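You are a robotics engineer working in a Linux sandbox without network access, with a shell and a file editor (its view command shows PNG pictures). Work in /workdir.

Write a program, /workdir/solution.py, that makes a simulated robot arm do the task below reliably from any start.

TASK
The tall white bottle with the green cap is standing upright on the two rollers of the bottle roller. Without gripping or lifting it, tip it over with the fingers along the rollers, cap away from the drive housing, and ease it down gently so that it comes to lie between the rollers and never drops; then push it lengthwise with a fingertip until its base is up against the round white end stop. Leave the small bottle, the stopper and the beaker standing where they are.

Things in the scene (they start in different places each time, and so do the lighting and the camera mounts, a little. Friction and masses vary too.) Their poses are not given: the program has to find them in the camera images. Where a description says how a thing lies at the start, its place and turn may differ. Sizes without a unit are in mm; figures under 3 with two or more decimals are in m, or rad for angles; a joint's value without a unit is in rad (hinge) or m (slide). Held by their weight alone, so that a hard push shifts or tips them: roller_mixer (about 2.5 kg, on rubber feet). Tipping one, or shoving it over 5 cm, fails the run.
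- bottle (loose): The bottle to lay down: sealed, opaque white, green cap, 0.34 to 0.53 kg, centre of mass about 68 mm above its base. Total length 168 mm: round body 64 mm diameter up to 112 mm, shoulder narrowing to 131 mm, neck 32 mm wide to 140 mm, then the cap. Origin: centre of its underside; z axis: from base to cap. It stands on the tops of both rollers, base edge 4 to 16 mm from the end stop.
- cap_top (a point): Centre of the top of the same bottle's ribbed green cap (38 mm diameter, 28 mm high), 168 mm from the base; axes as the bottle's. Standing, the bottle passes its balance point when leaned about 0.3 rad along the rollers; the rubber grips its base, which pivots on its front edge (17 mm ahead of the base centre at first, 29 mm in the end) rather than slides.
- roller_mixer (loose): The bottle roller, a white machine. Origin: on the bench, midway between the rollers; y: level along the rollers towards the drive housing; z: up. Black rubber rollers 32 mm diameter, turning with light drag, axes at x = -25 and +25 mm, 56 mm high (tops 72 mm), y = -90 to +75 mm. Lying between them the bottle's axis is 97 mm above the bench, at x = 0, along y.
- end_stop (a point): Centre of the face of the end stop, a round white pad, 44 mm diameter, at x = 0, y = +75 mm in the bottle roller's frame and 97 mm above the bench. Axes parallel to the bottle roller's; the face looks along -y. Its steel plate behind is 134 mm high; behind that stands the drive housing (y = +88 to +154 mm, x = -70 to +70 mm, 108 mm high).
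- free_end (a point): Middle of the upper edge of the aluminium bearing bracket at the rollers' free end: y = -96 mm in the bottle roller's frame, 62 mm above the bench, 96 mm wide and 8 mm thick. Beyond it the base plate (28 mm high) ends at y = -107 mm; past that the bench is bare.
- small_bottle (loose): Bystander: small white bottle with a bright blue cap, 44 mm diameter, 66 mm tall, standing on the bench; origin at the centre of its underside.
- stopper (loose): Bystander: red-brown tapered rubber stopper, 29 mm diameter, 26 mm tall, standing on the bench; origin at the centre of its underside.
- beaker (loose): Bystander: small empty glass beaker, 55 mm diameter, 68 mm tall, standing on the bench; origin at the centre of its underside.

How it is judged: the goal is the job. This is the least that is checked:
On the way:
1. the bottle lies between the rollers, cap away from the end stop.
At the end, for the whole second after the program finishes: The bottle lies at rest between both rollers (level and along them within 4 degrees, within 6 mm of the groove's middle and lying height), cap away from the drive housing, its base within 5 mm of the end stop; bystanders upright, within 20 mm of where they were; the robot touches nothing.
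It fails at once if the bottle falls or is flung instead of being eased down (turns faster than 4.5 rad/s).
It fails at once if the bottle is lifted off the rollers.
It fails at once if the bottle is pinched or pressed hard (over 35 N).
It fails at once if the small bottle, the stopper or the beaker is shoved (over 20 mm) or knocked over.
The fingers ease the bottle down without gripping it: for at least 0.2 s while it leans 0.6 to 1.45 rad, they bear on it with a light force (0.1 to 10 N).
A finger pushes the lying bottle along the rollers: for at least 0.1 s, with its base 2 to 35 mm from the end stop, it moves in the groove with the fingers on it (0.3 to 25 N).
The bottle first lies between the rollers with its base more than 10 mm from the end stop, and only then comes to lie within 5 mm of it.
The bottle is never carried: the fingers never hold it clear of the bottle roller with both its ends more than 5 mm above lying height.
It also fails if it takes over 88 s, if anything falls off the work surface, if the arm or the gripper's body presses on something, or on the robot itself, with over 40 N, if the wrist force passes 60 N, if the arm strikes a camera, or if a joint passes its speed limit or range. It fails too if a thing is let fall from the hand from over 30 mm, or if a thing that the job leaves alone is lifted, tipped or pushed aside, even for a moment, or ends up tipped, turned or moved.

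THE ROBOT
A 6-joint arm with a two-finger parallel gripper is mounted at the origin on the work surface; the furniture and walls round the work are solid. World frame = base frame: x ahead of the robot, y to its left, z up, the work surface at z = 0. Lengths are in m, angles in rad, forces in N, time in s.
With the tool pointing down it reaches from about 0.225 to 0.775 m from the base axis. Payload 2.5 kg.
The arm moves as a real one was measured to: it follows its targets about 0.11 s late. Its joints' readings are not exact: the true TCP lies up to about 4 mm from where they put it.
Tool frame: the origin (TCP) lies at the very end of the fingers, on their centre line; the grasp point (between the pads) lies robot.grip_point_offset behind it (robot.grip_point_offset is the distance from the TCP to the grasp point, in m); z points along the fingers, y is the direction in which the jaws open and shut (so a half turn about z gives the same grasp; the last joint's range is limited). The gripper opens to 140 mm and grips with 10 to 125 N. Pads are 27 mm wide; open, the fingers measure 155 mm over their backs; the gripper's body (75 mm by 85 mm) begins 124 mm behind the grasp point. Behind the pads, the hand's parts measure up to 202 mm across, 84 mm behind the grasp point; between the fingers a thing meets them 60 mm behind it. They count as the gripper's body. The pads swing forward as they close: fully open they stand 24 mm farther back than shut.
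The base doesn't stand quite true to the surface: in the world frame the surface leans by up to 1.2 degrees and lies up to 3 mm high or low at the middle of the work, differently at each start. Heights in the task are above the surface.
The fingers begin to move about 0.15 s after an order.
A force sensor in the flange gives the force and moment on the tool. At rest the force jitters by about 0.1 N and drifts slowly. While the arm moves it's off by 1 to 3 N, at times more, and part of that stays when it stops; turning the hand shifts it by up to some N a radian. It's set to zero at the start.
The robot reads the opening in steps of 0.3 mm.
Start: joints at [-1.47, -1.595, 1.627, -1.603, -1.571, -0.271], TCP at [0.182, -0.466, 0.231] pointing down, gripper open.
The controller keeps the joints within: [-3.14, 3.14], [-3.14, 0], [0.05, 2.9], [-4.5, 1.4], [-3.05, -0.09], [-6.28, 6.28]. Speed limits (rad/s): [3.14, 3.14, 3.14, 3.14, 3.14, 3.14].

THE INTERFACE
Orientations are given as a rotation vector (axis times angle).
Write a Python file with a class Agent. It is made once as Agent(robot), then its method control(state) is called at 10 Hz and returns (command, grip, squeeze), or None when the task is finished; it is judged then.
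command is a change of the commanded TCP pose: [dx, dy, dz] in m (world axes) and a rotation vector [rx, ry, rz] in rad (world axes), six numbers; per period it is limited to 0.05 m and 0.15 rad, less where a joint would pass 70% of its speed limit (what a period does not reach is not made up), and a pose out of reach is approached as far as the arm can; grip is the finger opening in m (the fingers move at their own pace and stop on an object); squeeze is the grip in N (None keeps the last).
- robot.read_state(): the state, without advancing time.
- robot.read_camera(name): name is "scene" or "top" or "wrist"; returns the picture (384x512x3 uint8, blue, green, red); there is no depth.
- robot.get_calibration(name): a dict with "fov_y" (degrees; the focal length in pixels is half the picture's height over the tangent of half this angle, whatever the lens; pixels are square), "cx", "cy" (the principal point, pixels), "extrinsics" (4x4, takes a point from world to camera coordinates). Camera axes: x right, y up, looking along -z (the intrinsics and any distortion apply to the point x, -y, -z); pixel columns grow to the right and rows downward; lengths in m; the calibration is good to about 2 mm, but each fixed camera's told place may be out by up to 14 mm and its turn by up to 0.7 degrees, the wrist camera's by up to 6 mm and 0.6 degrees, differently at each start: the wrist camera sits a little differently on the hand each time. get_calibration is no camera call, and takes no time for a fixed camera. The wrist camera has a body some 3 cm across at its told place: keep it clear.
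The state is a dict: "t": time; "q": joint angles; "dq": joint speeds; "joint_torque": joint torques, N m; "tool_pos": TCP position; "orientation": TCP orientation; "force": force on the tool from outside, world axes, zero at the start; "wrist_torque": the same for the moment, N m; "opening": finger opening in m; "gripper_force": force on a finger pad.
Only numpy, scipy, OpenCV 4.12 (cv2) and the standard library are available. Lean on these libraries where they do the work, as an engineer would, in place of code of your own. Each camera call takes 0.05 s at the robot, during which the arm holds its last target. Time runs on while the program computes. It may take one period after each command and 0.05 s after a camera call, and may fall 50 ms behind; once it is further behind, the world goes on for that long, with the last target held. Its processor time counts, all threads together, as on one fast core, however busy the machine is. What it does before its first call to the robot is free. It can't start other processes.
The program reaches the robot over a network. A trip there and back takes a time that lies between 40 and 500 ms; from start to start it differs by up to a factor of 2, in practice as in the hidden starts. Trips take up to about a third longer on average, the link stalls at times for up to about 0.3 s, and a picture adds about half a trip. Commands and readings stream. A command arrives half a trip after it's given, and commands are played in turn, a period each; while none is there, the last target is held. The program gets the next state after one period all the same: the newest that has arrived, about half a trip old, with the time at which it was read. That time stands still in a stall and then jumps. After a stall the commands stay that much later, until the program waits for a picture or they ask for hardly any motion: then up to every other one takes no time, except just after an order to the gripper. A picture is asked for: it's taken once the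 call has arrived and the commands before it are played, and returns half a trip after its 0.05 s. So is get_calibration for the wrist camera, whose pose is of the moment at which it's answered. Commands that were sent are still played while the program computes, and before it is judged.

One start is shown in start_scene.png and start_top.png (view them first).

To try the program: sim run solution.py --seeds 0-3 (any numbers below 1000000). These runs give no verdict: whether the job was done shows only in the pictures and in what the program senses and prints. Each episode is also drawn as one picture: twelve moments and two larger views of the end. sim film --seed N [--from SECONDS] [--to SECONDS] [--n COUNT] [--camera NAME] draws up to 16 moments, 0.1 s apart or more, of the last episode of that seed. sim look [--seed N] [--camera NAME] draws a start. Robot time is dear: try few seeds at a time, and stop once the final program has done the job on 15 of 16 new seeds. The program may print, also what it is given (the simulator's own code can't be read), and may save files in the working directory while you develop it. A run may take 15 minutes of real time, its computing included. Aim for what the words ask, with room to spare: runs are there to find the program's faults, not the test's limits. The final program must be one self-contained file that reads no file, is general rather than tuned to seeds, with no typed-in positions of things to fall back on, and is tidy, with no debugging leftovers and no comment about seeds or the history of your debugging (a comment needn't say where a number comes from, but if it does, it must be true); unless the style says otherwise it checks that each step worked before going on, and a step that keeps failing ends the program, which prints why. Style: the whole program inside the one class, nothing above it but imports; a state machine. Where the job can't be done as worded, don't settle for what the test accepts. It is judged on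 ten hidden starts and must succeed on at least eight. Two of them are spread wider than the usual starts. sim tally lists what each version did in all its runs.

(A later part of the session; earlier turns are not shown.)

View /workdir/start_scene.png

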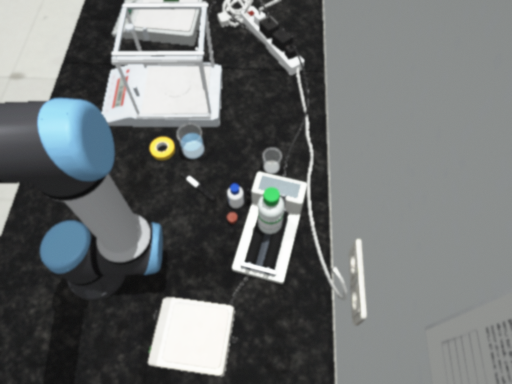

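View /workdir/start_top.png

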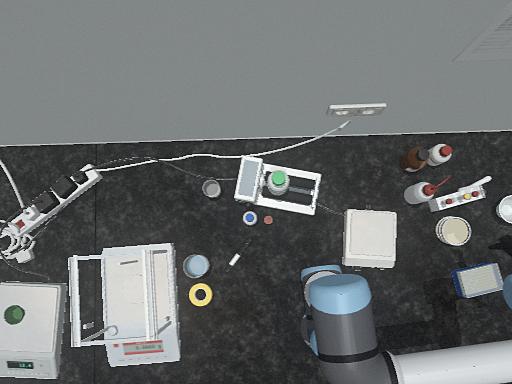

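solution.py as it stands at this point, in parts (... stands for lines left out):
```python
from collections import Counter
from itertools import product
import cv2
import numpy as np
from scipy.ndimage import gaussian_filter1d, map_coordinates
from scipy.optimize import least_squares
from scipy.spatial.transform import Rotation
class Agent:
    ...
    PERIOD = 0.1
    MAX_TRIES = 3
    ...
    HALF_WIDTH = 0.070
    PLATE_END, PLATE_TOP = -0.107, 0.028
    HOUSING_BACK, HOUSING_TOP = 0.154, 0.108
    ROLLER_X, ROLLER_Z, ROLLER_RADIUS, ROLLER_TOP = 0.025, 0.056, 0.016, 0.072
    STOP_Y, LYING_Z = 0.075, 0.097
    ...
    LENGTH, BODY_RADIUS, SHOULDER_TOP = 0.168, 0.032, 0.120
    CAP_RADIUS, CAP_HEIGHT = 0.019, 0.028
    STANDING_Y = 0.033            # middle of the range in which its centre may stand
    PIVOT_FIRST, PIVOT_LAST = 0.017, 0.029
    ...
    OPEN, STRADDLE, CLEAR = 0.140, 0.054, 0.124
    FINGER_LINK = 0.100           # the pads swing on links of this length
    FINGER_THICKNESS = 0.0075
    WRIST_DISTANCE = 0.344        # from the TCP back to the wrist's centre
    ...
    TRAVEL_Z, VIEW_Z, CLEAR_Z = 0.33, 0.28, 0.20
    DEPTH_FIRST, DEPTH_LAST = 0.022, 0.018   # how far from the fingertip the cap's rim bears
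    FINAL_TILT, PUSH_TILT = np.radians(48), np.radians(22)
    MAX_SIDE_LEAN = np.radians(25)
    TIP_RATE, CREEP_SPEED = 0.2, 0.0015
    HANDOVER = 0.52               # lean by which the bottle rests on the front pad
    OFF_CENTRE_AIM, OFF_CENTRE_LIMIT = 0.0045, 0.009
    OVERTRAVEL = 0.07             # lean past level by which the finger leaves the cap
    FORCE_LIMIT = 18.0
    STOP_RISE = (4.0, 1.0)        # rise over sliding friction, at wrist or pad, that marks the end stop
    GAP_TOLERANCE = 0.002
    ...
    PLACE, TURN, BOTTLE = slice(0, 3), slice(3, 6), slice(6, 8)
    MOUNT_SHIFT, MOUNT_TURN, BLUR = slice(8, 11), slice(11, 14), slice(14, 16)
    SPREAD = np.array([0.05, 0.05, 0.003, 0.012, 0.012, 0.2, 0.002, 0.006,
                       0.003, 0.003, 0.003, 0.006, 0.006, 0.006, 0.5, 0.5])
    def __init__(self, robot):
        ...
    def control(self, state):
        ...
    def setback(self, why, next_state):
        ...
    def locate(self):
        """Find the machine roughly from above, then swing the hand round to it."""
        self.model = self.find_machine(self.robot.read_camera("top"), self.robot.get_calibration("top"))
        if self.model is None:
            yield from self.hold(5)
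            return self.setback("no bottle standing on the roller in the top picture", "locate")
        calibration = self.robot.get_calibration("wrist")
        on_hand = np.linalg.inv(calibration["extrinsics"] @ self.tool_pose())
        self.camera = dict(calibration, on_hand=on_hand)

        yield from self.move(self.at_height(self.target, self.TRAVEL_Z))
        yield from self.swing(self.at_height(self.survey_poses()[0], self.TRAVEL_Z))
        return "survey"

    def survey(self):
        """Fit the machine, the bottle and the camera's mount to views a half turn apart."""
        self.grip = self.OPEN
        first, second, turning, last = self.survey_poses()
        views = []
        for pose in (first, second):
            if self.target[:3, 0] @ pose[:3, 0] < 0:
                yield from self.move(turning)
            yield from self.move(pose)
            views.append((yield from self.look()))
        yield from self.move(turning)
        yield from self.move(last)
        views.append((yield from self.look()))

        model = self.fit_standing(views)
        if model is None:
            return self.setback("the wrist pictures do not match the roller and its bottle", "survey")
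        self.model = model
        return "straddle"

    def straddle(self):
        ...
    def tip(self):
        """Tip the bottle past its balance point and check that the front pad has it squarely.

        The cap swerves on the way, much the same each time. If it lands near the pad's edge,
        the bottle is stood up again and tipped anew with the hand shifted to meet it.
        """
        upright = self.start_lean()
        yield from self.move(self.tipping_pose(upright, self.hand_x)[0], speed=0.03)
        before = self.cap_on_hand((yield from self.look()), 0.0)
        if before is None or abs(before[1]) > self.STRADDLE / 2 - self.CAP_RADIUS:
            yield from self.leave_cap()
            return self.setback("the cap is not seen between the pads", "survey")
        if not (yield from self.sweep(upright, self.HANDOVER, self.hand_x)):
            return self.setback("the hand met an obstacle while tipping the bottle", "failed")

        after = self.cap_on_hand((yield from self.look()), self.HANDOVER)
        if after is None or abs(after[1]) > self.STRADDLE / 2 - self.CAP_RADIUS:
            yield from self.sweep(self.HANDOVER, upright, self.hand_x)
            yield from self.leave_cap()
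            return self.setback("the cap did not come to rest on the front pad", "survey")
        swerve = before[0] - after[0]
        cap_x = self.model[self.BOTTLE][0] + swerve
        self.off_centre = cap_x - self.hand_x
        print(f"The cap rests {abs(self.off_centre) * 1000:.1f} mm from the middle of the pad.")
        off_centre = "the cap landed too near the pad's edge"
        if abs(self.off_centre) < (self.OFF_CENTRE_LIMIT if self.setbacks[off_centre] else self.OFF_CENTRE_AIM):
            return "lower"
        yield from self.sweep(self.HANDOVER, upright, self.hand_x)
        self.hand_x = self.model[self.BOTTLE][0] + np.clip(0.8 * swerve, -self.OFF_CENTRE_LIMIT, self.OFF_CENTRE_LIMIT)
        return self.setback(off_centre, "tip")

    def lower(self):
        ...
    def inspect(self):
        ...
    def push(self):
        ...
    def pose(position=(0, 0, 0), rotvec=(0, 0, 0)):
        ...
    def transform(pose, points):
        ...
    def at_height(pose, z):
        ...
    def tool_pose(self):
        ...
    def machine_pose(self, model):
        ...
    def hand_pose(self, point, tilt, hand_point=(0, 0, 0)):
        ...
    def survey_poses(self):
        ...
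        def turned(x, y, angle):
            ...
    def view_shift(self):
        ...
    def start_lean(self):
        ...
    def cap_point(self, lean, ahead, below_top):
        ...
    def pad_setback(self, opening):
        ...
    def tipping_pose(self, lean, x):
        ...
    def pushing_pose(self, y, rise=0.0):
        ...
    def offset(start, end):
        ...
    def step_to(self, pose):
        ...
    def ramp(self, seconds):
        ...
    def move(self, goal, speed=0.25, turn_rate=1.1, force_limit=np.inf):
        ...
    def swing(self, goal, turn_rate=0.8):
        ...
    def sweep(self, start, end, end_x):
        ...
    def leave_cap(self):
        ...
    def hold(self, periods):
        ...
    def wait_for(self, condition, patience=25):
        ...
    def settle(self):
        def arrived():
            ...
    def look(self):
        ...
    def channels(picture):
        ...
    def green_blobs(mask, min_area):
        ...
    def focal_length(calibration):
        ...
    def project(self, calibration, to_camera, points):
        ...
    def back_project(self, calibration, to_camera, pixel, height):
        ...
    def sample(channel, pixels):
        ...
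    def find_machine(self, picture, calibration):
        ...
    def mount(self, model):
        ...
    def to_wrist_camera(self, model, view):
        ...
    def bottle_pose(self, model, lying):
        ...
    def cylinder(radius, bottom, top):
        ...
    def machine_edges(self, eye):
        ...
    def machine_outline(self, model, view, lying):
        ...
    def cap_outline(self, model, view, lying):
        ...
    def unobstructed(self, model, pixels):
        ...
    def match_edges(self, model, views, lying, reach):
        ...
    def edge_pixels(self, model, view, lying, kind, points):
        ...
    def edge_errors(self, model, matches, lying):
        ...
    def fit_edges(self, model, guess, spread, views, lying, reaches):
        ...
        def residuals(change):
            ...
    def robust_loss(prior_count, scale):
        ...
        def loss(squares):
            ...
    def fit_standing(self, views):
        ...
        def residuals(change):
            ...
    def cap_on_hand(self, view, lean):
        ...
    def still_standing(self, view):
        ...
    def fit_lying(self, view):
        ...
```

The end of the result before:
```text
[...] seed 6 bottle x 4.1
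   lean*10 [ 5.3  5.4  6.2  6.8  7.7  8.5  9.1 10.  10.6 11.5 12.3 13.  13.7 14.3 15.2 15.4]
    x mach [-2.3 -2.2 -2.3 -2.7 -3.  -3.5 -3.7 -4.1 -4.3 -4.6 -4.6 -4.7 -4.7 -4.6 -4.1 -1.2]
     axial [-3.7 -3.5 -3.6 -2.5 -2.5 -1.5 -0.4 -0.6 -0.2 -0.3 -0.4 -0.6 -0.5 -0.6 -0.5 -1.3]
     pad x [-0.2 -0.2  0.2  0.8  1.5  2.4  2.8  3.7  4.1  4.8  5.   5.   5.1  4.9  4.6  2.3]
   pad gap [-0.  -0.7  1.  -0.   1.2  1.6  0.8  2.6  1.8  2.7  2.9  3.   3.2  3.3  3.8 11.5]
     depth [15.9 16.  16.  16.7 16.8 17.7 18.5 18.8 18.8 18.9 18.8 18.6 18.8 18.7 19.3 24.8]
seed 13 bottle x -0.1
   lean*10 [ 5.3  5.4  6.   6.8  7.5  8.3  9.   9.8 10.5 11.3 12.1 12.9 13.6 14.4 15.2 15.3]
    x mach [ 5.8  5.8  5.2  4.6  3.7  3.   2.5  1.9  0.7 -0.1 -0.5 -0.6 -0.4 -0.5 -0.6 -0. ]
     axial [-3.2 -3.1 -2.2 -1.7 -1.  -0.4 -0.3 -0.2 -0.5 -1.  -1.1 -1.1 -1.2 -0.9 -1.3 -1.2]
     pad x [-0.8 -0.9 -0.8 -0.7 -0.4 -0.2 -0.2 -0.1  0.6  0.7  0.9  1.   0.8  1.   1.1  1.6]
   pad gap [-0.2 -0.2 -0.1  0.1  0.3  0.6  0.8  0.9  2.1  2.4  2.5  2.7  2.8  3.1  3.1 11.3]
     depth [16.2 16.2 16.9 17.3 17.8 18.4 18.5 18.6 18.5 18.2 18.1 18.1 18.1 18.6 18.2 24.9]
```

```bash
cd /workdir; python3 - <<'E'
s=open('solution.py').read()
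def rep(a,b):
    global s
    assert s.count(a)==1,a
    s=s.replace(a,b)
rep('''        """Find the machine roughly from above, then swing the hand round to it."""
        self.model = self.find_machine(self.robot.read_camera("top"), self.robot.get_calibration("top"))
        if self.model is None:
            yield from self.hold(5)
            return self.setback("no bottle standing on the roller in the top picture", "locate")
''','''        """Find the machine roughly with a fixed camera, then swing the hand round to it."""
        for name in ("top", "scene"):
            self.model = self.find_machine(self.robot.read_camera(name), self.robot.get_calibration(name))
            if self.model is not None:
                break
        else:
            yield from self.hold(5)
            return self.setback("the fixed cameras show no bottle standing on the roller", "locate")
''')
rep('''        views = []
        for pose in (first, second):
            if self.target[:3, 0] @ pose[:3, 0] < 0:
                yield from self.move(turning)
''','''        if self.target[:3, 0] @ first[:3, 0] < 0:
            yield from self.move(turning)
        views = []
        for pose in (first, second):
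''')
rep('''        off_centre = "the cap landed too near the pad's edge"
        if abs(self.off_centre) < (self.OFF_CENTRE_LIMIT if self.setbacks[off_centre] else self.OFF_CENTRE_AIM):
''','''        fault = "the cap landed too far from the pad's middle"
        if abs(self.off_centre) < (self.OFF_CENTRE_LIMIT if self.setbacks[fault] else self.OFF_CENTRE_AIM):
''')
rep('self.setback(off_centre, "tip")','self.setback(fault, "tip")')
rep('''        swerve = before[0] - after[0]
        cap_x = self.model[self.BOTTLE][0] + swerve
        self.off_centre = cap_x - self.hand_x
''','''        standing_x, swerve = self.model[self.BOTTLE][0], before[0] - after[0]
        self.off_centre = standing_x + swerve - self.hand_x
''')
rep("self.hand_x = self.model[self.BOTTLE][0] + np.clip","self.hand_x = standing_x + np.clip")
open('solution.py','w').write(s)
import pickle,glob
from solution import Agent
for f in glob.glob('d/[vp]*'):
    d=pickle.load(open(f,'rb'));a=Agent(None);print([a.find_machine(*d[n])[[0,1,5]].round(3) for n in('top','scene')])
E
cat solution.py
```

```text
[array([ 0.51 ,  0.157, -0.183]), array([ 0.492,  0.161, -0.209])]
[array([0.474, 0.284, 0.157]), array([0.491, 0.261, 0.157])]
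[array([ 0.469,  0.187, -0.236]), array([ 0.457,  0.192, -0.262])]
from collections import Counter
from itertools import product

import cv2
import numpy as np
from scipy.ndimage import gaussian_filter1d, map_coordinates
from scipy.optimize import least_squares
from scipy.spatial.transform import Rotation


class Agent:
    """Lays the bottle down on the bottle roller and pushes it against the end stop.

    The jaws straddle the cap loosely, one finger behind it and one ahead. The rear finger
    tips the bottle past its balance point, the front one takes its weight and lowers it.
    The shut fingertips then push on the cap until the end stop is felt.

    Each state is a generator: it yields one command per period and returns the name of the
    next state. Poses are 4x4 matrices; points are in the roller's frame unless said otherwise.
    """

    PERIOD = 0.1
    MAX_TRIES = 3

    # Bottle roller.
    HALF_WIDTH = 0.070
    PLATE_END, PLATE_TOP = -0.107, 0.028
    HOUSING_BACK, HOUSING_TOP = 0.154, 0.108
    ROLLER_X, ROLLER_Z, ROLLER_RADIUS, ROLLER_TOP = 0.025, 0.056, 0.016, 0.072
    STOP_Y, LYING_Z = 0.075, 0.097

    # Bottle.
    LENGTH, BODY_RADIUS, SHOULDER_TOP = 0.168, 0.032, 0.120
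    CAP_RADIUS, CAP_HEIGHT = 0.019, 0.028
    STANDING_Y = 0.033            # middle of the range in which its centre may stand
    PIVOT_FIRST, PIVOT_LAST = 0.017, 0.029

    # Hand.
    OPEN, STRADDLE, CLEAR = 0.140, 0.054, 0.124
    FINGER_LINK = 0.100           # the pads swing on links of this length
    FINGER_THICKNESS = 0.0075
    WRIST_DISTANCE = 0.344        # from the TCP back to the wrist's centre

    # Manoeuvre.
    TRAVEL_Z, VIEW_Z, CLEAR_Z = 0.33, 0.28, 0.20
    DEPTH_FIRST, DEPTH_LAST = 0.022, 0.018   # how far from the fingertip the cap's rim bears
    FINAL_TILT, PUSH_TILT = np.radians(48), np.radians(22)
    MAX_SIDE_LEAN = np.radians(25)
    TIP_RATE, CREEP_SPEED = 0.2, 0.0015
    HANDOVER = 0.52               # lean by which the bottle rests on the front pad
    OFF_CENTRE_AIM, OFF_CENTRE_LIMIT = 0.0045, 0.009
    OVERTRAVEL = 0.07             # lean past level by which the finger leaves the cap
    FORCE_LIMIT = 18.0
    STOP_RISE = (4.0, 1.0)        # rise over sliding friction, at wrist or pad, that marks the end stop
    GAP_TOLERANCE = 0.002

    # Layout of the fitted parameters, and how far each is expected to stray from its first guess.
    PLACE, TURN, BOTTLE = slice(0, 3), slice(3, 6), slice(6, 8)
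    MOUNT_SHIFT, MOUNT_TURN, BLUR = slice(8, 11), slice(11, 14), slice(14, 16)
    SPREAD = np.array([0.05, 0.05, 0.003, 0.012, 0.012, 0.2, 0.002, 0.006,
                       0.003, 0.003, 0.003, 0.006, 0.006, 0.006, 0.5, 0.5])

    def __init__(self, robot):
        self.robot = robot
        self.states = {
            "locate": self.locate, "survey": self.survey, "straddle": self.straddle,
            "tip": self.tip, "lower": self.lower, "inspect": self.inspect, "push": self.push,
        }
        self.setbacks = Counter()
        self.pushed = False
        self.sensed = None        # newest robot state
        self.target = None        # commanded tool pose
        self.grip = self.OPEN
        self.camera = None        # wrist camera's calibration, with its told pose on the hand
        self.model = None         # fitted parameters
        self.hand_x = None        # x at which the pads' middle follows the cap
        self.off_centre = None    # x of the leaning cap, from the pads' middle
        self.cap_y = None         # y of the lying bottle's cap top
        self.running = self.locate()

    def control(self, state):
        self.sensed = state
        if self.target is None:
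            self.target = self.tool_pose()
        while True:
            try:
                return next(self.running), self.grip, 10.0
            except StopIteration as finished:
                name = finished.value
            if name in ("done", "failed"):
                return None
            self.running = self.states[name]()

    def setback(self, why, next_state):
        """Report a step that did not work; go on to next_state unless it keeps happening."""
        self.setbacks[why] += 1
        if self.setbacks[why] == self.MAX_TRIES:
            next_state = "failed"
        print(f"{'Giving up' if next_state == 'failed' else 'Trying again'}: {why}.")
        return next_state

    # ------------------------------------------------------------------ states

    def locate(self):
        """Find the machine roughly with a fixed camera, then swing the hand round to it."""
        for name in ("top", "scene"):
            self.model = self.find_machine(self.robot.read_camera(name), self.robot.get_calibration(name))
            if self.model is not None:
                break
        else:
            yield from self.hold(5)
            return self.setback("the fixed cameras show no bottle standing on the roller", "locate")
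        calibration = self.robot.get_calibration("wrist")
        on_hand = np.linalg.inv(calibration["extrinsics"] @ self.tool_pose())
        self.camera = dict(calibration, on_hand=on_hand)

        yield from self.move(self.at_height(self.target, self.TRAVEL_Z))
        yield from self.swing(self.at_height(self.survey_poses()[0], self.TRAVEL_Z))
        return "survey"

    def survey(self):
        """Fit the machine, the bottle and the camera's mount to views a half turn apart."""
        self.grip = self.OPEN
        first, second, turning, last = self.survey_poses()
        if self.target[:3, 0] @ first[:3, 0] < 0:
            yield from self.move(turning)
        views = []
        for pose in (first, second):
            yield from self.move(pose)
            views.append((yield from self.look()))
        yield from self.move(turning)
        yield from self.move(last)
        views.append((yield from self.look()))

        model = self.fit_standing(views)
        if model is None:
            return self.setback("the wrist pictures do not match the roller and its bottle", "survey")
        self.model = model
        return "straddle"

    def straddle(self):
        """Lower the jaws wide round the cap, then narrow them until they almost touch it."""
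        self.grip, self.hand_x = self.CLEAR, self.model[self.BOTTLE][0]
        around, _ = self.tipping_pose(self.start_lean(), self.hand_x)
        yield from self.move(self.at_height(around, self.VIEW_Z - 0.025))
        yield from self.settle()
        if (yield from self.move(around, speed=0.03, force_limit=6.0)):
            for opening in np.linspace(self.CLEAR, self.STRADDLE, 10):
                self.grip = opening
                yield from self.hold(1)
            narrowed = yield from self.wait_for(lambda: abs(self.sensed["opening"] - self.STRADDLE) < 0.001)
            if narrowed and self.sensed["gripper_force"] < 1.0:
                return "tip"
        yield from self.leave_cap()
        return self.setback("the jaws did not come round the cap freely", "survey")

    def tip(self):
        """Tip the bottle past its balance point and check that the front pad has it squarely.

        The cap swerves on the way, much the same each time. If it lands near the pad's edge,
        the bottle is stood up again and tipped anew with the hand shifted to meet it.
        """
        upright = self.start_lean()
        yield from self.move(self.tipping_pose(upright, self.hand_x)[0], speed=0.03)
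        before = self.cap_on_hand((yield from self.look()), 0.0)
        if before is None or abs(before[1]) > self.STRADDLE / 2 - self.CAP_RADIUS:
            yield from self.leave_cap()
            return self.setback("the cap is not seen between the pads", "survey")
        if not (yield from self.sweep(upright, self.HANDOVER, self.hand_x)):
            return self.setback("the hand met an obstacle while tipping the bottle", "failed")

        after = self.cap_on_hand((yield from self.look()), self.HANDOVER)
        if after is None or abs(after[1]) > self.STRADDLE / 2 - self.CAP_RADIUS:
            yield from self.sweep(self.HANDOVER, upright, self.hand_x)
            yield from self.leave_cap()
            return self.setback("the cap did not come to rest on the front pad", "survey")
        standing_x, swerve = self.model[self.BOTTLE][0], before[0] - after[0]
        self.off_centre = standing_x + swerve - self.hand_x
        print(f"The cap rests {abs(self.off_centre) * 1000:.1f} mm from the middle of the pad.")
        fault = "the cap landed too far from the pad's middle"
        if abs(self.off_centre) < (self.OFF_CENTRE_LIMIT if self.setbacks[fault] else self.OFF_CENTRE_AIM):
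            return "lower"
        yield from self.sweep(self.HANDOVER, upright, self.hand_x)
        self.hand_x = standing_x + np.clip(0.8 * swerve, -self.OFF_CENTRE_LIMIT, self.OFF_CENTRE_LIMIT)
        return self.setback(fault, "tip")

    def lower(self):
        """Ease the cap down, steering it over the groove, then draw the finger out from under it."""
        if not (yield from self.sweep(self.HANDOVER, np.pi / 2 + self.OVERTRAVEL, -0.7 * self.off_centre)):
            return self.setback("the hand met an obstacle while lowering the bottle", "failed")
        yield from self.hold(3)
        yield from self.move(self.target @ self.pose((0, 0, -self.DEPTH_LAST - 0.016)), speed=0.05)
        return "inspect"

    def inspect(self):
        """Check from above how the bottle lies and how far its base is from the end stop."""
        yield from self.move(self.at_height(self.target, max(self.target[2, 3], self.CLEAR_Z)), speed=0.15)
        self.grip = self.OPEN
        yield from self.move(self.hand_pose((0, -0.07 - self.view_shift(), self.VIEW_Z), 0.0))
        view = yield from self.look()
        if self.still_standing(view):
            return self.setback("the bottle is still standing", "survey")
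        self.cap_y = self.fit_lying(view)
        if self.cap_y is None:
            return self.setback("the bottle is not seen lying between the rollers", "inspect")
        gap = self.STOP_Y - self.LENGTH - self.cap_y
        print(f"The bottle lies {gap * 1000:.1f} mm from the end stop.")
        if gap < self.GAP_TOLERANCE:
            return "done"
        return self.setback("the bottle stopped short of the end stop", "push") if self.pushed else "push"

    def push(self):
        """Slide the bottle most of the way, then inch on until the end stop is felt."""
        self.grip, self.pushed = 0.0, True
        seated = self.STOP_Y - self.LENGTH
        behind = self.cap_y - 0.012
        yield from self.move(self.pushing_pose(behind, rise=0.07))
        yield from self.move(self.pushing_pose(behind), speed=0.08)
        yield from self.settle()
        along = self.machine_pose(self.model)[:3, 1]
        unloaded = self.sensed["force"].copy()

        near = seated - 0.0045
        free = yield from self.move(self.pushing_pose(near), speed=0.02, force_limit=self.FORCE_LIMIT)
        forces = []
        for y in np.arange(near, seated + 0.008, self.CREEP_SPEED * self.PERIOD):
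            forces.append(((unloaded - self.sensed["force"]) @ along, self.sensed["gripper_force"]))
            rise = forces[-1] - np.median(forces, axis=0)
            if not free or forces[-1][0] > self.FORCE_LIMIT or np.any(rise > self.STOP_RISE):
                break
            yield self.step_to(self.pushing_pose(y))

        back = self.target.copy()
        back[:3, 3] -= 0.02 * along
        yield from self.move(back, speed=0.05)
        return "inspect"

    # ------------------------------------------------------------------ hand poses

    @staticmethod
    def pose(position=(0, 0, 0), rotvec=(0, 0, 0)):
        matrix = np.eye(4)
        matrix[:3, :3] = Rotation.from_rotvec(rotvec).as_matrix()
        matrix[:3, 3] = position
        return matrix

    @staticmethod
    def transform(pose, points):
        return np.asarray(points) @ pose[:3, :3].T + pose[:3, 3]

    @staticmethod
    def at_height(pose, z):
        pose = pose.copy()
        pose[2, 3] = z
        return pose

    def tool_pose(self):
        return self.pose(self.sensed["tool_pos"], self.sensed["orientation"])

    def machine_pose(self, model):
        tilt_x, tilt_y, yaw = model[self.TURN]
        return self.pose(model[self.PLACE], (tilt_x, tilt_y, 0)) @ self.pose(rotvec=(0, 0, yaw))

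    def hand_pose(self, point, tilt, hand_point=(0, 0, 0)):
        """World pose that puts hand_point (tool frame) at point, jaws opening along the rollers.

        The hand points down, tilted back towards the free end, with its camera on the robot's
        side. As it tilts it also turns about the pads' normal, so that the wrist moves parallel
        to the wall behind the machine and not towards it.
        """
        machine = self.machine_pose(self.model)
        tilted = machine @ self.pose(point, (tilt, 0, 0)) @ self.pose(rotvec=(0, np.pi, 0))
        drift = tilted[0, 3] - self.WRIST_DISTANCE * tilted[0, 2] - machine[0, 3]
        share = min(tilt / self.PUSH_TILT, 1.0)
        lean = np.clip(-share * drift / self.WRIST_DISTANCE, -self.MAX_SIDE_LEAN, self.MAX_SIDE_LEAN)
        return tilted @ self.pose(rotvec=(0, lean, 0)) @ self.pose(-np.asarray(hand_point))

    def survey_poses(self):
        """Two views with the camera over the rollers, a place to turn round, a view over the cap."""
        def turned(x, y, angle):
            point = (x, y - self.view_shift(), self.VIEW_Z)
            return self.hand_pose(point, 0.0) @ self.pose(rotvec=(0, 0, angle))

        return (turned(-0.07, -0.06, np.pi), turned(-0.07, 0.05, np.pi),
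                turned(-0.07, 0.04, np.pi / 4), turned(0.0, 0.035, 0.0))

    def view_shift(self):
        """After each setback the pictures are taken from a slightly different place."""
        return 0.01 * (sum(self.setbacks.values()) % self.MAX_TRIES)

    def start_lean(self):
        """The lean whose tipping pose has the standing cap midway between the pads."""
        return (self.STRADDLE / 2 - self.CAP_RADIUS) / self.LENGTH

    def cap_point(self, lean, ahead, below_top):
        """A point of the cap, over the groove's middle, as the bottle rolls over its base edge."""
        leans = np.linspace(0, lean, 30)
        pivot = self.PIVOT_FIRST + (self.PIVOT_LAST - self.PIVOT_FIRST) * np.sin(leans)
        sin, cos = np.sin(lean), np.cos(lean)
        sunk = (self.ROLLER_TOP + self.PIVOT_LAST - self.LYING_Z) * sin ** 2
        base_y = self.model[self.BOTTLE][1] - np.trapezoid(pivot * np.sin(leans), leans)
        base_z = self.ROLLER_TOP + pivot[-1] * sin - sunk
        height = self.LENGTH - below_top
        return np.array([0.0, base_y - height * sin - ahead * cos, base_z + height * cos - ahead * sin])

    def pad_setback(self, opening):
        """How far behind the TCP the fingertips stand at this opening."""
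        return self.FINGER_LINK - np.sqrt(self.FINGER_LINK ** 2 - (opening / 2 - 0.005) ** 2)
< truncated lines 312-388 >

    def hold(self, periods):
        for _ in range(periods):
            yield np.zeros(6)

    def wait_for(self, condition, patience=25):
        """Hold still until the readings, which come late, meet the condition."""
        for _ in range(patience):
            yield np.zeros(6)
            if condition():
                return True
        return False

    def settle(self):
        def arrived():
            shift, turn = np.split(self.offset(self.tool_pose(), self.target), 2)
            return np.linalg.norm(shift) < 0.0002 and np.linalg.norm(turn) < 0.002

        yield from self.wait_for(arrived)

    def look(self):
        """A wrist picture taken at rest, with the tool's pose."""
        yield from self.settle()
        picture = self.robot.read_camera("wrist")
        yield from self.hold(1)
        return {"tool": self.tool_pose(), "channels": self.channels(picture)}

    # ------------------------------------------------------------------ vision

    @staticmethod
    def channels(picture):
        """Brightness and excess of green, for edges, and a mask of green that holds in shadow."""
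        blue, green, red = cv2.split(picture.astype(np.float32) / 255)
        excess = 2 * (2 * green ** 2 - red ** 2 - blue ** 2)   # squared: roughly linear light
        mask = green - np.maximum(red, blue) > 0.2 * green + 0.03
        return (blue + green + red) / 3, excess, mask.astype(np.uint8)

    @staticmethod
    def green_blobs(mask, min_area):
        """Centres of the green patches, largest first."""
        _, _, stats, centres = cv2.connectedComponentsWithStats(mask)
        areas = stats[1:, cv2.CC_STAT_AREA]
        return [centres[1 + i] for i in np.argsort(-areas) if areas[i] >= min_area]

    @staticmethod
    def focal_length(calibration):
        return 192 / np.tan(np.radians(calibration["fov_y"]) / 2)

    def project(self, calibration, to_camera, points):
        x, y, z = np.moveaxis(self.transform(to_camera, points), -1, 0)
        scale = self.focal_length(calibration) / -z
        return np.stack([calibration["cx"] + scale * x, calibration["cy"] - scale * y], -1)

    def back_project(self, calibration, to_camera, pixel, height):
        """The point at this height that is seen at the pixel."""
        camera = np.linalg.inv(to_camera)
        ray = camera[:3, :3] @ (pixel[0] - calibration["cx"], calibration["cy"] - pixel[1],
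                                -self.focal_length(calibration))
        return camera[:3, 3] + ray * (height - camera[2, 3]) / ray[2]

    @staticmethod
    def sample(channel, pixels):
        return map_coordinates(channel, [pixels[..., 1], pixels[..., 0]], order=1, mode="nearest")

    def find_machine(self, picture, calibration):
        """Rough model: the green cap round which the machine's white and black pattern fits best."""
        brightness, _, green = self.channels(picture)
        to_camera = calibration["extrinsics"]
        along, across = np.linspace(-0.085, -0.015, 6), np.linspace(-0.064, 0.064, 7)
        white = [(side * x, y, self.PLATE_TOP) for side in (-1, 1) for x in (0.054, 0.065) for y in along]
        white += [(x, y, self.HOUSING_TOP) for x in across for y in (0.10, 0.145)]
        black = [(side * 0.034, y, self.ROLLER_Z) for side in (-1, 1) for y in along]
        black += [(side * 0.077, y, self.PLATE_TOP) for side in (-1, 1) for y in along]
        black += [(side * 0.077, y, self.HOUSING_TOP) for side in (-1, 1) for y in (0.10, 0.12, 0.14)]
        best, best_contrast = None, 0.25
        for pixel in self.green_blobs(green, 40):
            cap = self.back_project(calibration, to_camera, pixel, self.ROLLER_TOP + self.LENGTH - 0.005)
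            for yaw, x in product(np.radians(np.arange(-90, 90, 1.5)), np.linspace(-0.008, 0.008, 5)):
                machine = self.pose((cap[0], cap[1], 0), (0, 0, yaw)) @ self.pose((x, -self.STANDING_Y, 0))
                values = self.sample(brightness, self.project(calibration, to_camera @ machine, white + black))
                contrast = values[:len(white)].mean() - values[len(white):].mean()
                if contrast > best_contrast:
                    best_contrast = contrast
                    best = np.zeros(len(self.SPREAD))
                    best[self.PLACE], best[self.TURN] = machine[:3, 3], (0, 0, yaw)
                    best[self.BOTTLE] = 0, self.STANDING_Y
        return best

    def mount(self, model):
        """The wrist camera's pose on the hand, as fitted."""
        return self.camera["on_hand"] @ self.pose(model[self.MOUNT_SHIFT], model[self.MOUNT_TURN])

    def to_wrist_camera(self, model, view):
        return np.linalg.inv(view["tool"] @ self.mount(model)) @ self.machine_pose(model)

    def bottle_pose(self, model, lying):
        x, y = model[self.BOTTLE]
        if lying:
            return self.pose((x, y, self.LYING_Z), (np.pi / 2, 0, 0))
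        return self.pose((x, y, self.ROLLER_TOP))

    @staticmethod
    def cylinder(radius, bottom, top):
        angles = np.linspace(0, 2 * np.pi, 36, endpoint=False)
        return np.array([(radius * np.cos(a), radius * np.sin(a), z) for z in (bottom, top) for a in angles])

    def machine_edges(self, eye):
        """Points on the machine's white-to-black edges seen from eye, with each edge's
        direction and the direction in which its black side lies."""
        edges = []
        for side in (-1, 1):
            x = side * self.HALF_WIDTH
            if side * eye[0] < self.HALF_WIDTH + 0.015:
                edges += [((x, y, self.PLATE_TOP), (0, 1, 0), (side, 0, 0)) for y in np.linspace(-0.095, 0.05, 16)]
                edges += [((x, y, self.HOUSING_TOP), (0, 1, 0), (side, 0, 0)) for y in np.linspace(0.1, 0.14, 6)]
            edges += [((side * x, self.PLATE_END, self.PLATE_TOP), (1, 0, 0), (0, -1, 0))
                      for x in np.linspace(0.052, 0.062, 4)]
            if side * eye[0] > self.ROLLER_X:
                continue          # from here the dark tray under the roller shows beside it
            centre = np.array([side * self.ROLLER_X, 0, self.ROLLER_Z])
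            sight = eye - centre
            rim = side * self.ROLLER_RADIUS * np.array([sight[2], 0, -sight[0]]) / np.hypot(sight[0], sight[2])
            edges += [(centre + rim + (0, y, 0), (0, 1, 0), (-side, 0, 0)) for y in np.linspace(-0.08, 0.04, 14)]
        edges += [((x, self.HOUSING_BACK, self.HOUSING_TOP), (1, 0, 0), (0, 1, 0))
                  for x in np.linspace(-0.055, 0.055, 12)]
        return np.moveaxis(np.array(edges), 1, 0)

    def machine_outline(self, model, view, lying):
        """Edge points of the machine that the bottle does not hide, and their normals in the picture."""
        to_camera = self.to_wrist_camera(model, view)
        points, along, black = self.machine_edges(np.linalg.inv(to_camera)[:3, 3])
        pixels, ahead, aside = (self.project(self.camera, to_camera, points + 0.001 * step)
                                for step in (0, along, black))
        normals = (ahead - pixels) @ np.array([[0, -1], [1, 0]])
        normals *= np.sign(np.sum(normals * (aside - pixels), 1, keepdims=True))
        normals /= np.linalg.norm(normals, axis=1, keepdims=True)
        bottle = np.r_[self.cylinder(self.BODY_RADIUS, 0, self.SHOULDER_TOP),
                       self.cylinder(self.CAP_RADIUS, self.SHOULDER_TOP, self.LENGTH)]
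        hull = cv2.convexHull(
            self.project(self.camera, to_camera @ self.bottle_pose(model, lying), bottle).astype(np.float32))
        seen = np.array([cv2.pointPolygonTest(hull, tuple(pixel), True) < -3 for pixel in pixels])
        return points[seen], normals[seen]

    def cap_outline(self, model, view, lying):
        """Points on the cap's outline, in the bottle's frame, and their normals in the picture."""
        points = self.cylinder(self.CAP_RADIUS, self.LENGTH - self.CAP_HEIGHT, self.LENGTH)
        pixels = self.project(self.camera, self.to_wrist_camera(model, view) @ self.bottle_pose(model, lying), points)
        corners = cv2.convexHull(pixels.astype(np.float32), returnPoints=False).ravel()
        following = np.roll(corners, -1)
        sides = pixels[following] - pixels[corners]
        lengths = np.linalg.norm(sides, axis=1)
        normals = sides @ np.array([[0, -1], [1, 0]]) / lengths[:, None]
        # Evenly spaced points round the outline.
        ends = np.cumsum(lengths)
        marks = (np.arange(40) + 0.5) / 40 * ends[-1]
        side = np.searchsorted(ends, marks)
        back = ((ends[side] - marks) / lengths[side])[:, None]
        outline = back * points[corners[side]] + (1 - back) * points[following[side]]
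        # From the side, the green ring under the cap hides where the cap ends.
        distinct = outline[:, 2] > (self.LENGTH - self.CAP_HEIGHT + 0.002 if lying else 0)
        return outline[distinct], normals[side][distinct]

    def unobstructed(self, model, pixels):
        """Which pixels are inside the picture and clear of the open fingers."""
        setback = self.pad_setback(self.OPEN)
        tips = self.project(self.camera, np.linalg.inv(self.mount(model)),
                            [(0.0135, side * self.OPEN / 2, -setback) for side in (-1, 1)])
        u, v = pixels.T
        above = v < tips[:, 1].min() - 10
        between = (u > tips[:, 0].min() + 12) & (u < tips[:, 0].max() - 12) & (v < tips[:, 1].max() + 70)
        return (above | between) & (u > 4) & (u < 507) & (v > 4)

    def match_edges(self, model, views, lying, reach):
        """Look up to reach pixels across each outline point for the steepest fall of its channel."""
        offsets = np.arange(-reach, reach + 0.01, 0.125)
        matches = []
        for view in views:
            for kind, outline in enumerate((self.machine_outline, self.cap_outline)):
                points, normals = outline(model, view, lying)
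                pixels = self.edge_pixels(model, view, lying, kind, points)
                profiles = self.sample(view["channels"][kind], pixels[:, None] + offsets[:, None] * normals[:, None])
                fall = -8 * gaussian_filter1d(profiles, 5, axis=1, order=1, mode="nearest")
                visible = self.unobstructed(model, pixels)
                keep = visible & (fall.max(1) > 0.025)
                found = pixels + offsets[fall.argmax(1), None] * normals
                matches.append((view, kind, points[keep], normals[keep], found[keep], visible.sum()))
        return matches

    def edge_pixels(self, model, view, lying, kind, points):
        to_camera = self.to_wrist_camera(model, view)
        return self.project(self.camera, to_camera @ self.bottle_pose(model, lying) if kind else to_camera, points)

    def edge_errors(self, model, matches, lying):
        return [np.sum((self.edge_pixels(model, view, lying, kind, points) - found) * normals, 1)
                + model[self.BLUR][kind] for view, kind, points, normals, found, _ in matches]

    def fit_edges(self, model, guess, spread, views, lying, reaches):
        """Refine the model on the pictures' edges. None unless most outline points then agree."""
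        def residuals(change):
            errors = self.edge_errors(guess + change * spread, matches, lying)
            return np.concatenate(errors + [0.7 * change])

        for reach in reaches:
            matches = self.match_edges(model, views, lying, reach)
            change = least_squares(residuals, (model - guess) / spread, loss=self.robust_loss(len(guess), reach / 6),
                                   max_nfev=12).x
            model = guess + change * spread
        errors = self.edge_errors(model, matches, lying)
        agree = all(np.sum(np.abs(error) < 1.5) >= max(12, 0.5 * match[-1]) for error, match in zip(errors, matches))
        return model if agree else None

    @staticmethod
    def robust_loss(prior_count, scale):
        """Cauchy loss on the edge errors, squares on the priors that follow them."""
        def loss(squares):
            ratio = 1 + squares / scale ** 2
            rho = np.array([scale ** 2 * np.log(ratio), 1 / ratio, np.zeros_like(ratio)])
            rho[0, -prior_count:], rho[1, -prior_count:] = squares[-prior_count:], 1
            return rho
        return loss

    def fit_standing(self, views):
        """Model from the survey's views: first from the cap's centres, then from all edges."""
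        blobs = [self.green_blobs(view["channels"][2], 600) for view in views]
        if not all(blobs):
            return None
        guess = self.model.copy()
        middle = (0, 0, self.LENGTH - self.CAP_HEIGHT / 2)

        def residuals(change):
            model = guess + change * self.SPREAD
            errors = [self.edge_pixels(model, view, False, 1, middle) - found[0] for view, found in zip(views, blobs)]
            return np.concatenate(errors + [change])

        model = guess + least_squares(residuals, np.zeros(len(guess))).x * self.SPREAD
        return self.fit_edges(model, guess, self.SPREAD, views, False, (9, 6, 4, 3))

    def cap_on_hand(self, view, lean):
        """Where the cap is across the pads, and how far along the jaws from where it should be
        at this lean (tool x and y). None if it is not seen."""
        blobs = self.green_blobs(view["channels"][2], 600)
        if not blobs:
            return None
        to_tool = np.linalg.inv(view["tool"]) @ self.machine_pose(self.model)
        expected = self.transform(to_tool, self.cap_point(lean, 0.0, self.CAP_HEIGHT / 2))
        seen = self.back_project(self.camera, np.linalg.inv(self.mount(self.model)), blobs[0], expected[2])
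        return seen[0], seen[1] - expected[1]

    def still_standing(self, view):
        top = self.edge_pixels(self.model, view, False, 1, [(0, 0, self.LENGTH)])
        return self.sample(view["channels"][2], top)[0] > 0

    def fit_lying(self, view):
        """y of the cap's top, or None unless the bottle lies in the groove, cap at the free end."""
        to_camera = self.to_wrist_camera(self.model, view)
        for pixel in self.green_blobs(view["channels"][2], 200):
            x, y, _ = self.back_project(self.camera, to_camera, pixel, self.LYING_Z)
            if abs(x) > 0.01 or not -0.2 < y < -0.06:
                continue
            guess, spread = self.model.copy(), np.full(len(self.model), 1e-6)
            guess[self.BOTTLE] = 0, y + self.LENGTH - self.CAP_HEIGHT / 2
            spread[self.PLACE], spread[self.TURN], spread[self.BOTTLE] = (0.003, 0.003, 0.001), 0.002, 0.01
            guess[self.BLUR], spread[self.BLUR] = 0.0, 0.5
            model = self.fit_edges(guess, guess, spread, [view], True, (6, 4, 3))
            if model is not None and abs(model[self.BOTTLE][0]) < 0.006:
                self.model[self.PLACE], self.model[self.TURN] = model[self.PLACE], model[self.TURN]
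                return model[self.BOTTLE][1] - self.LENGTH
        return None
```

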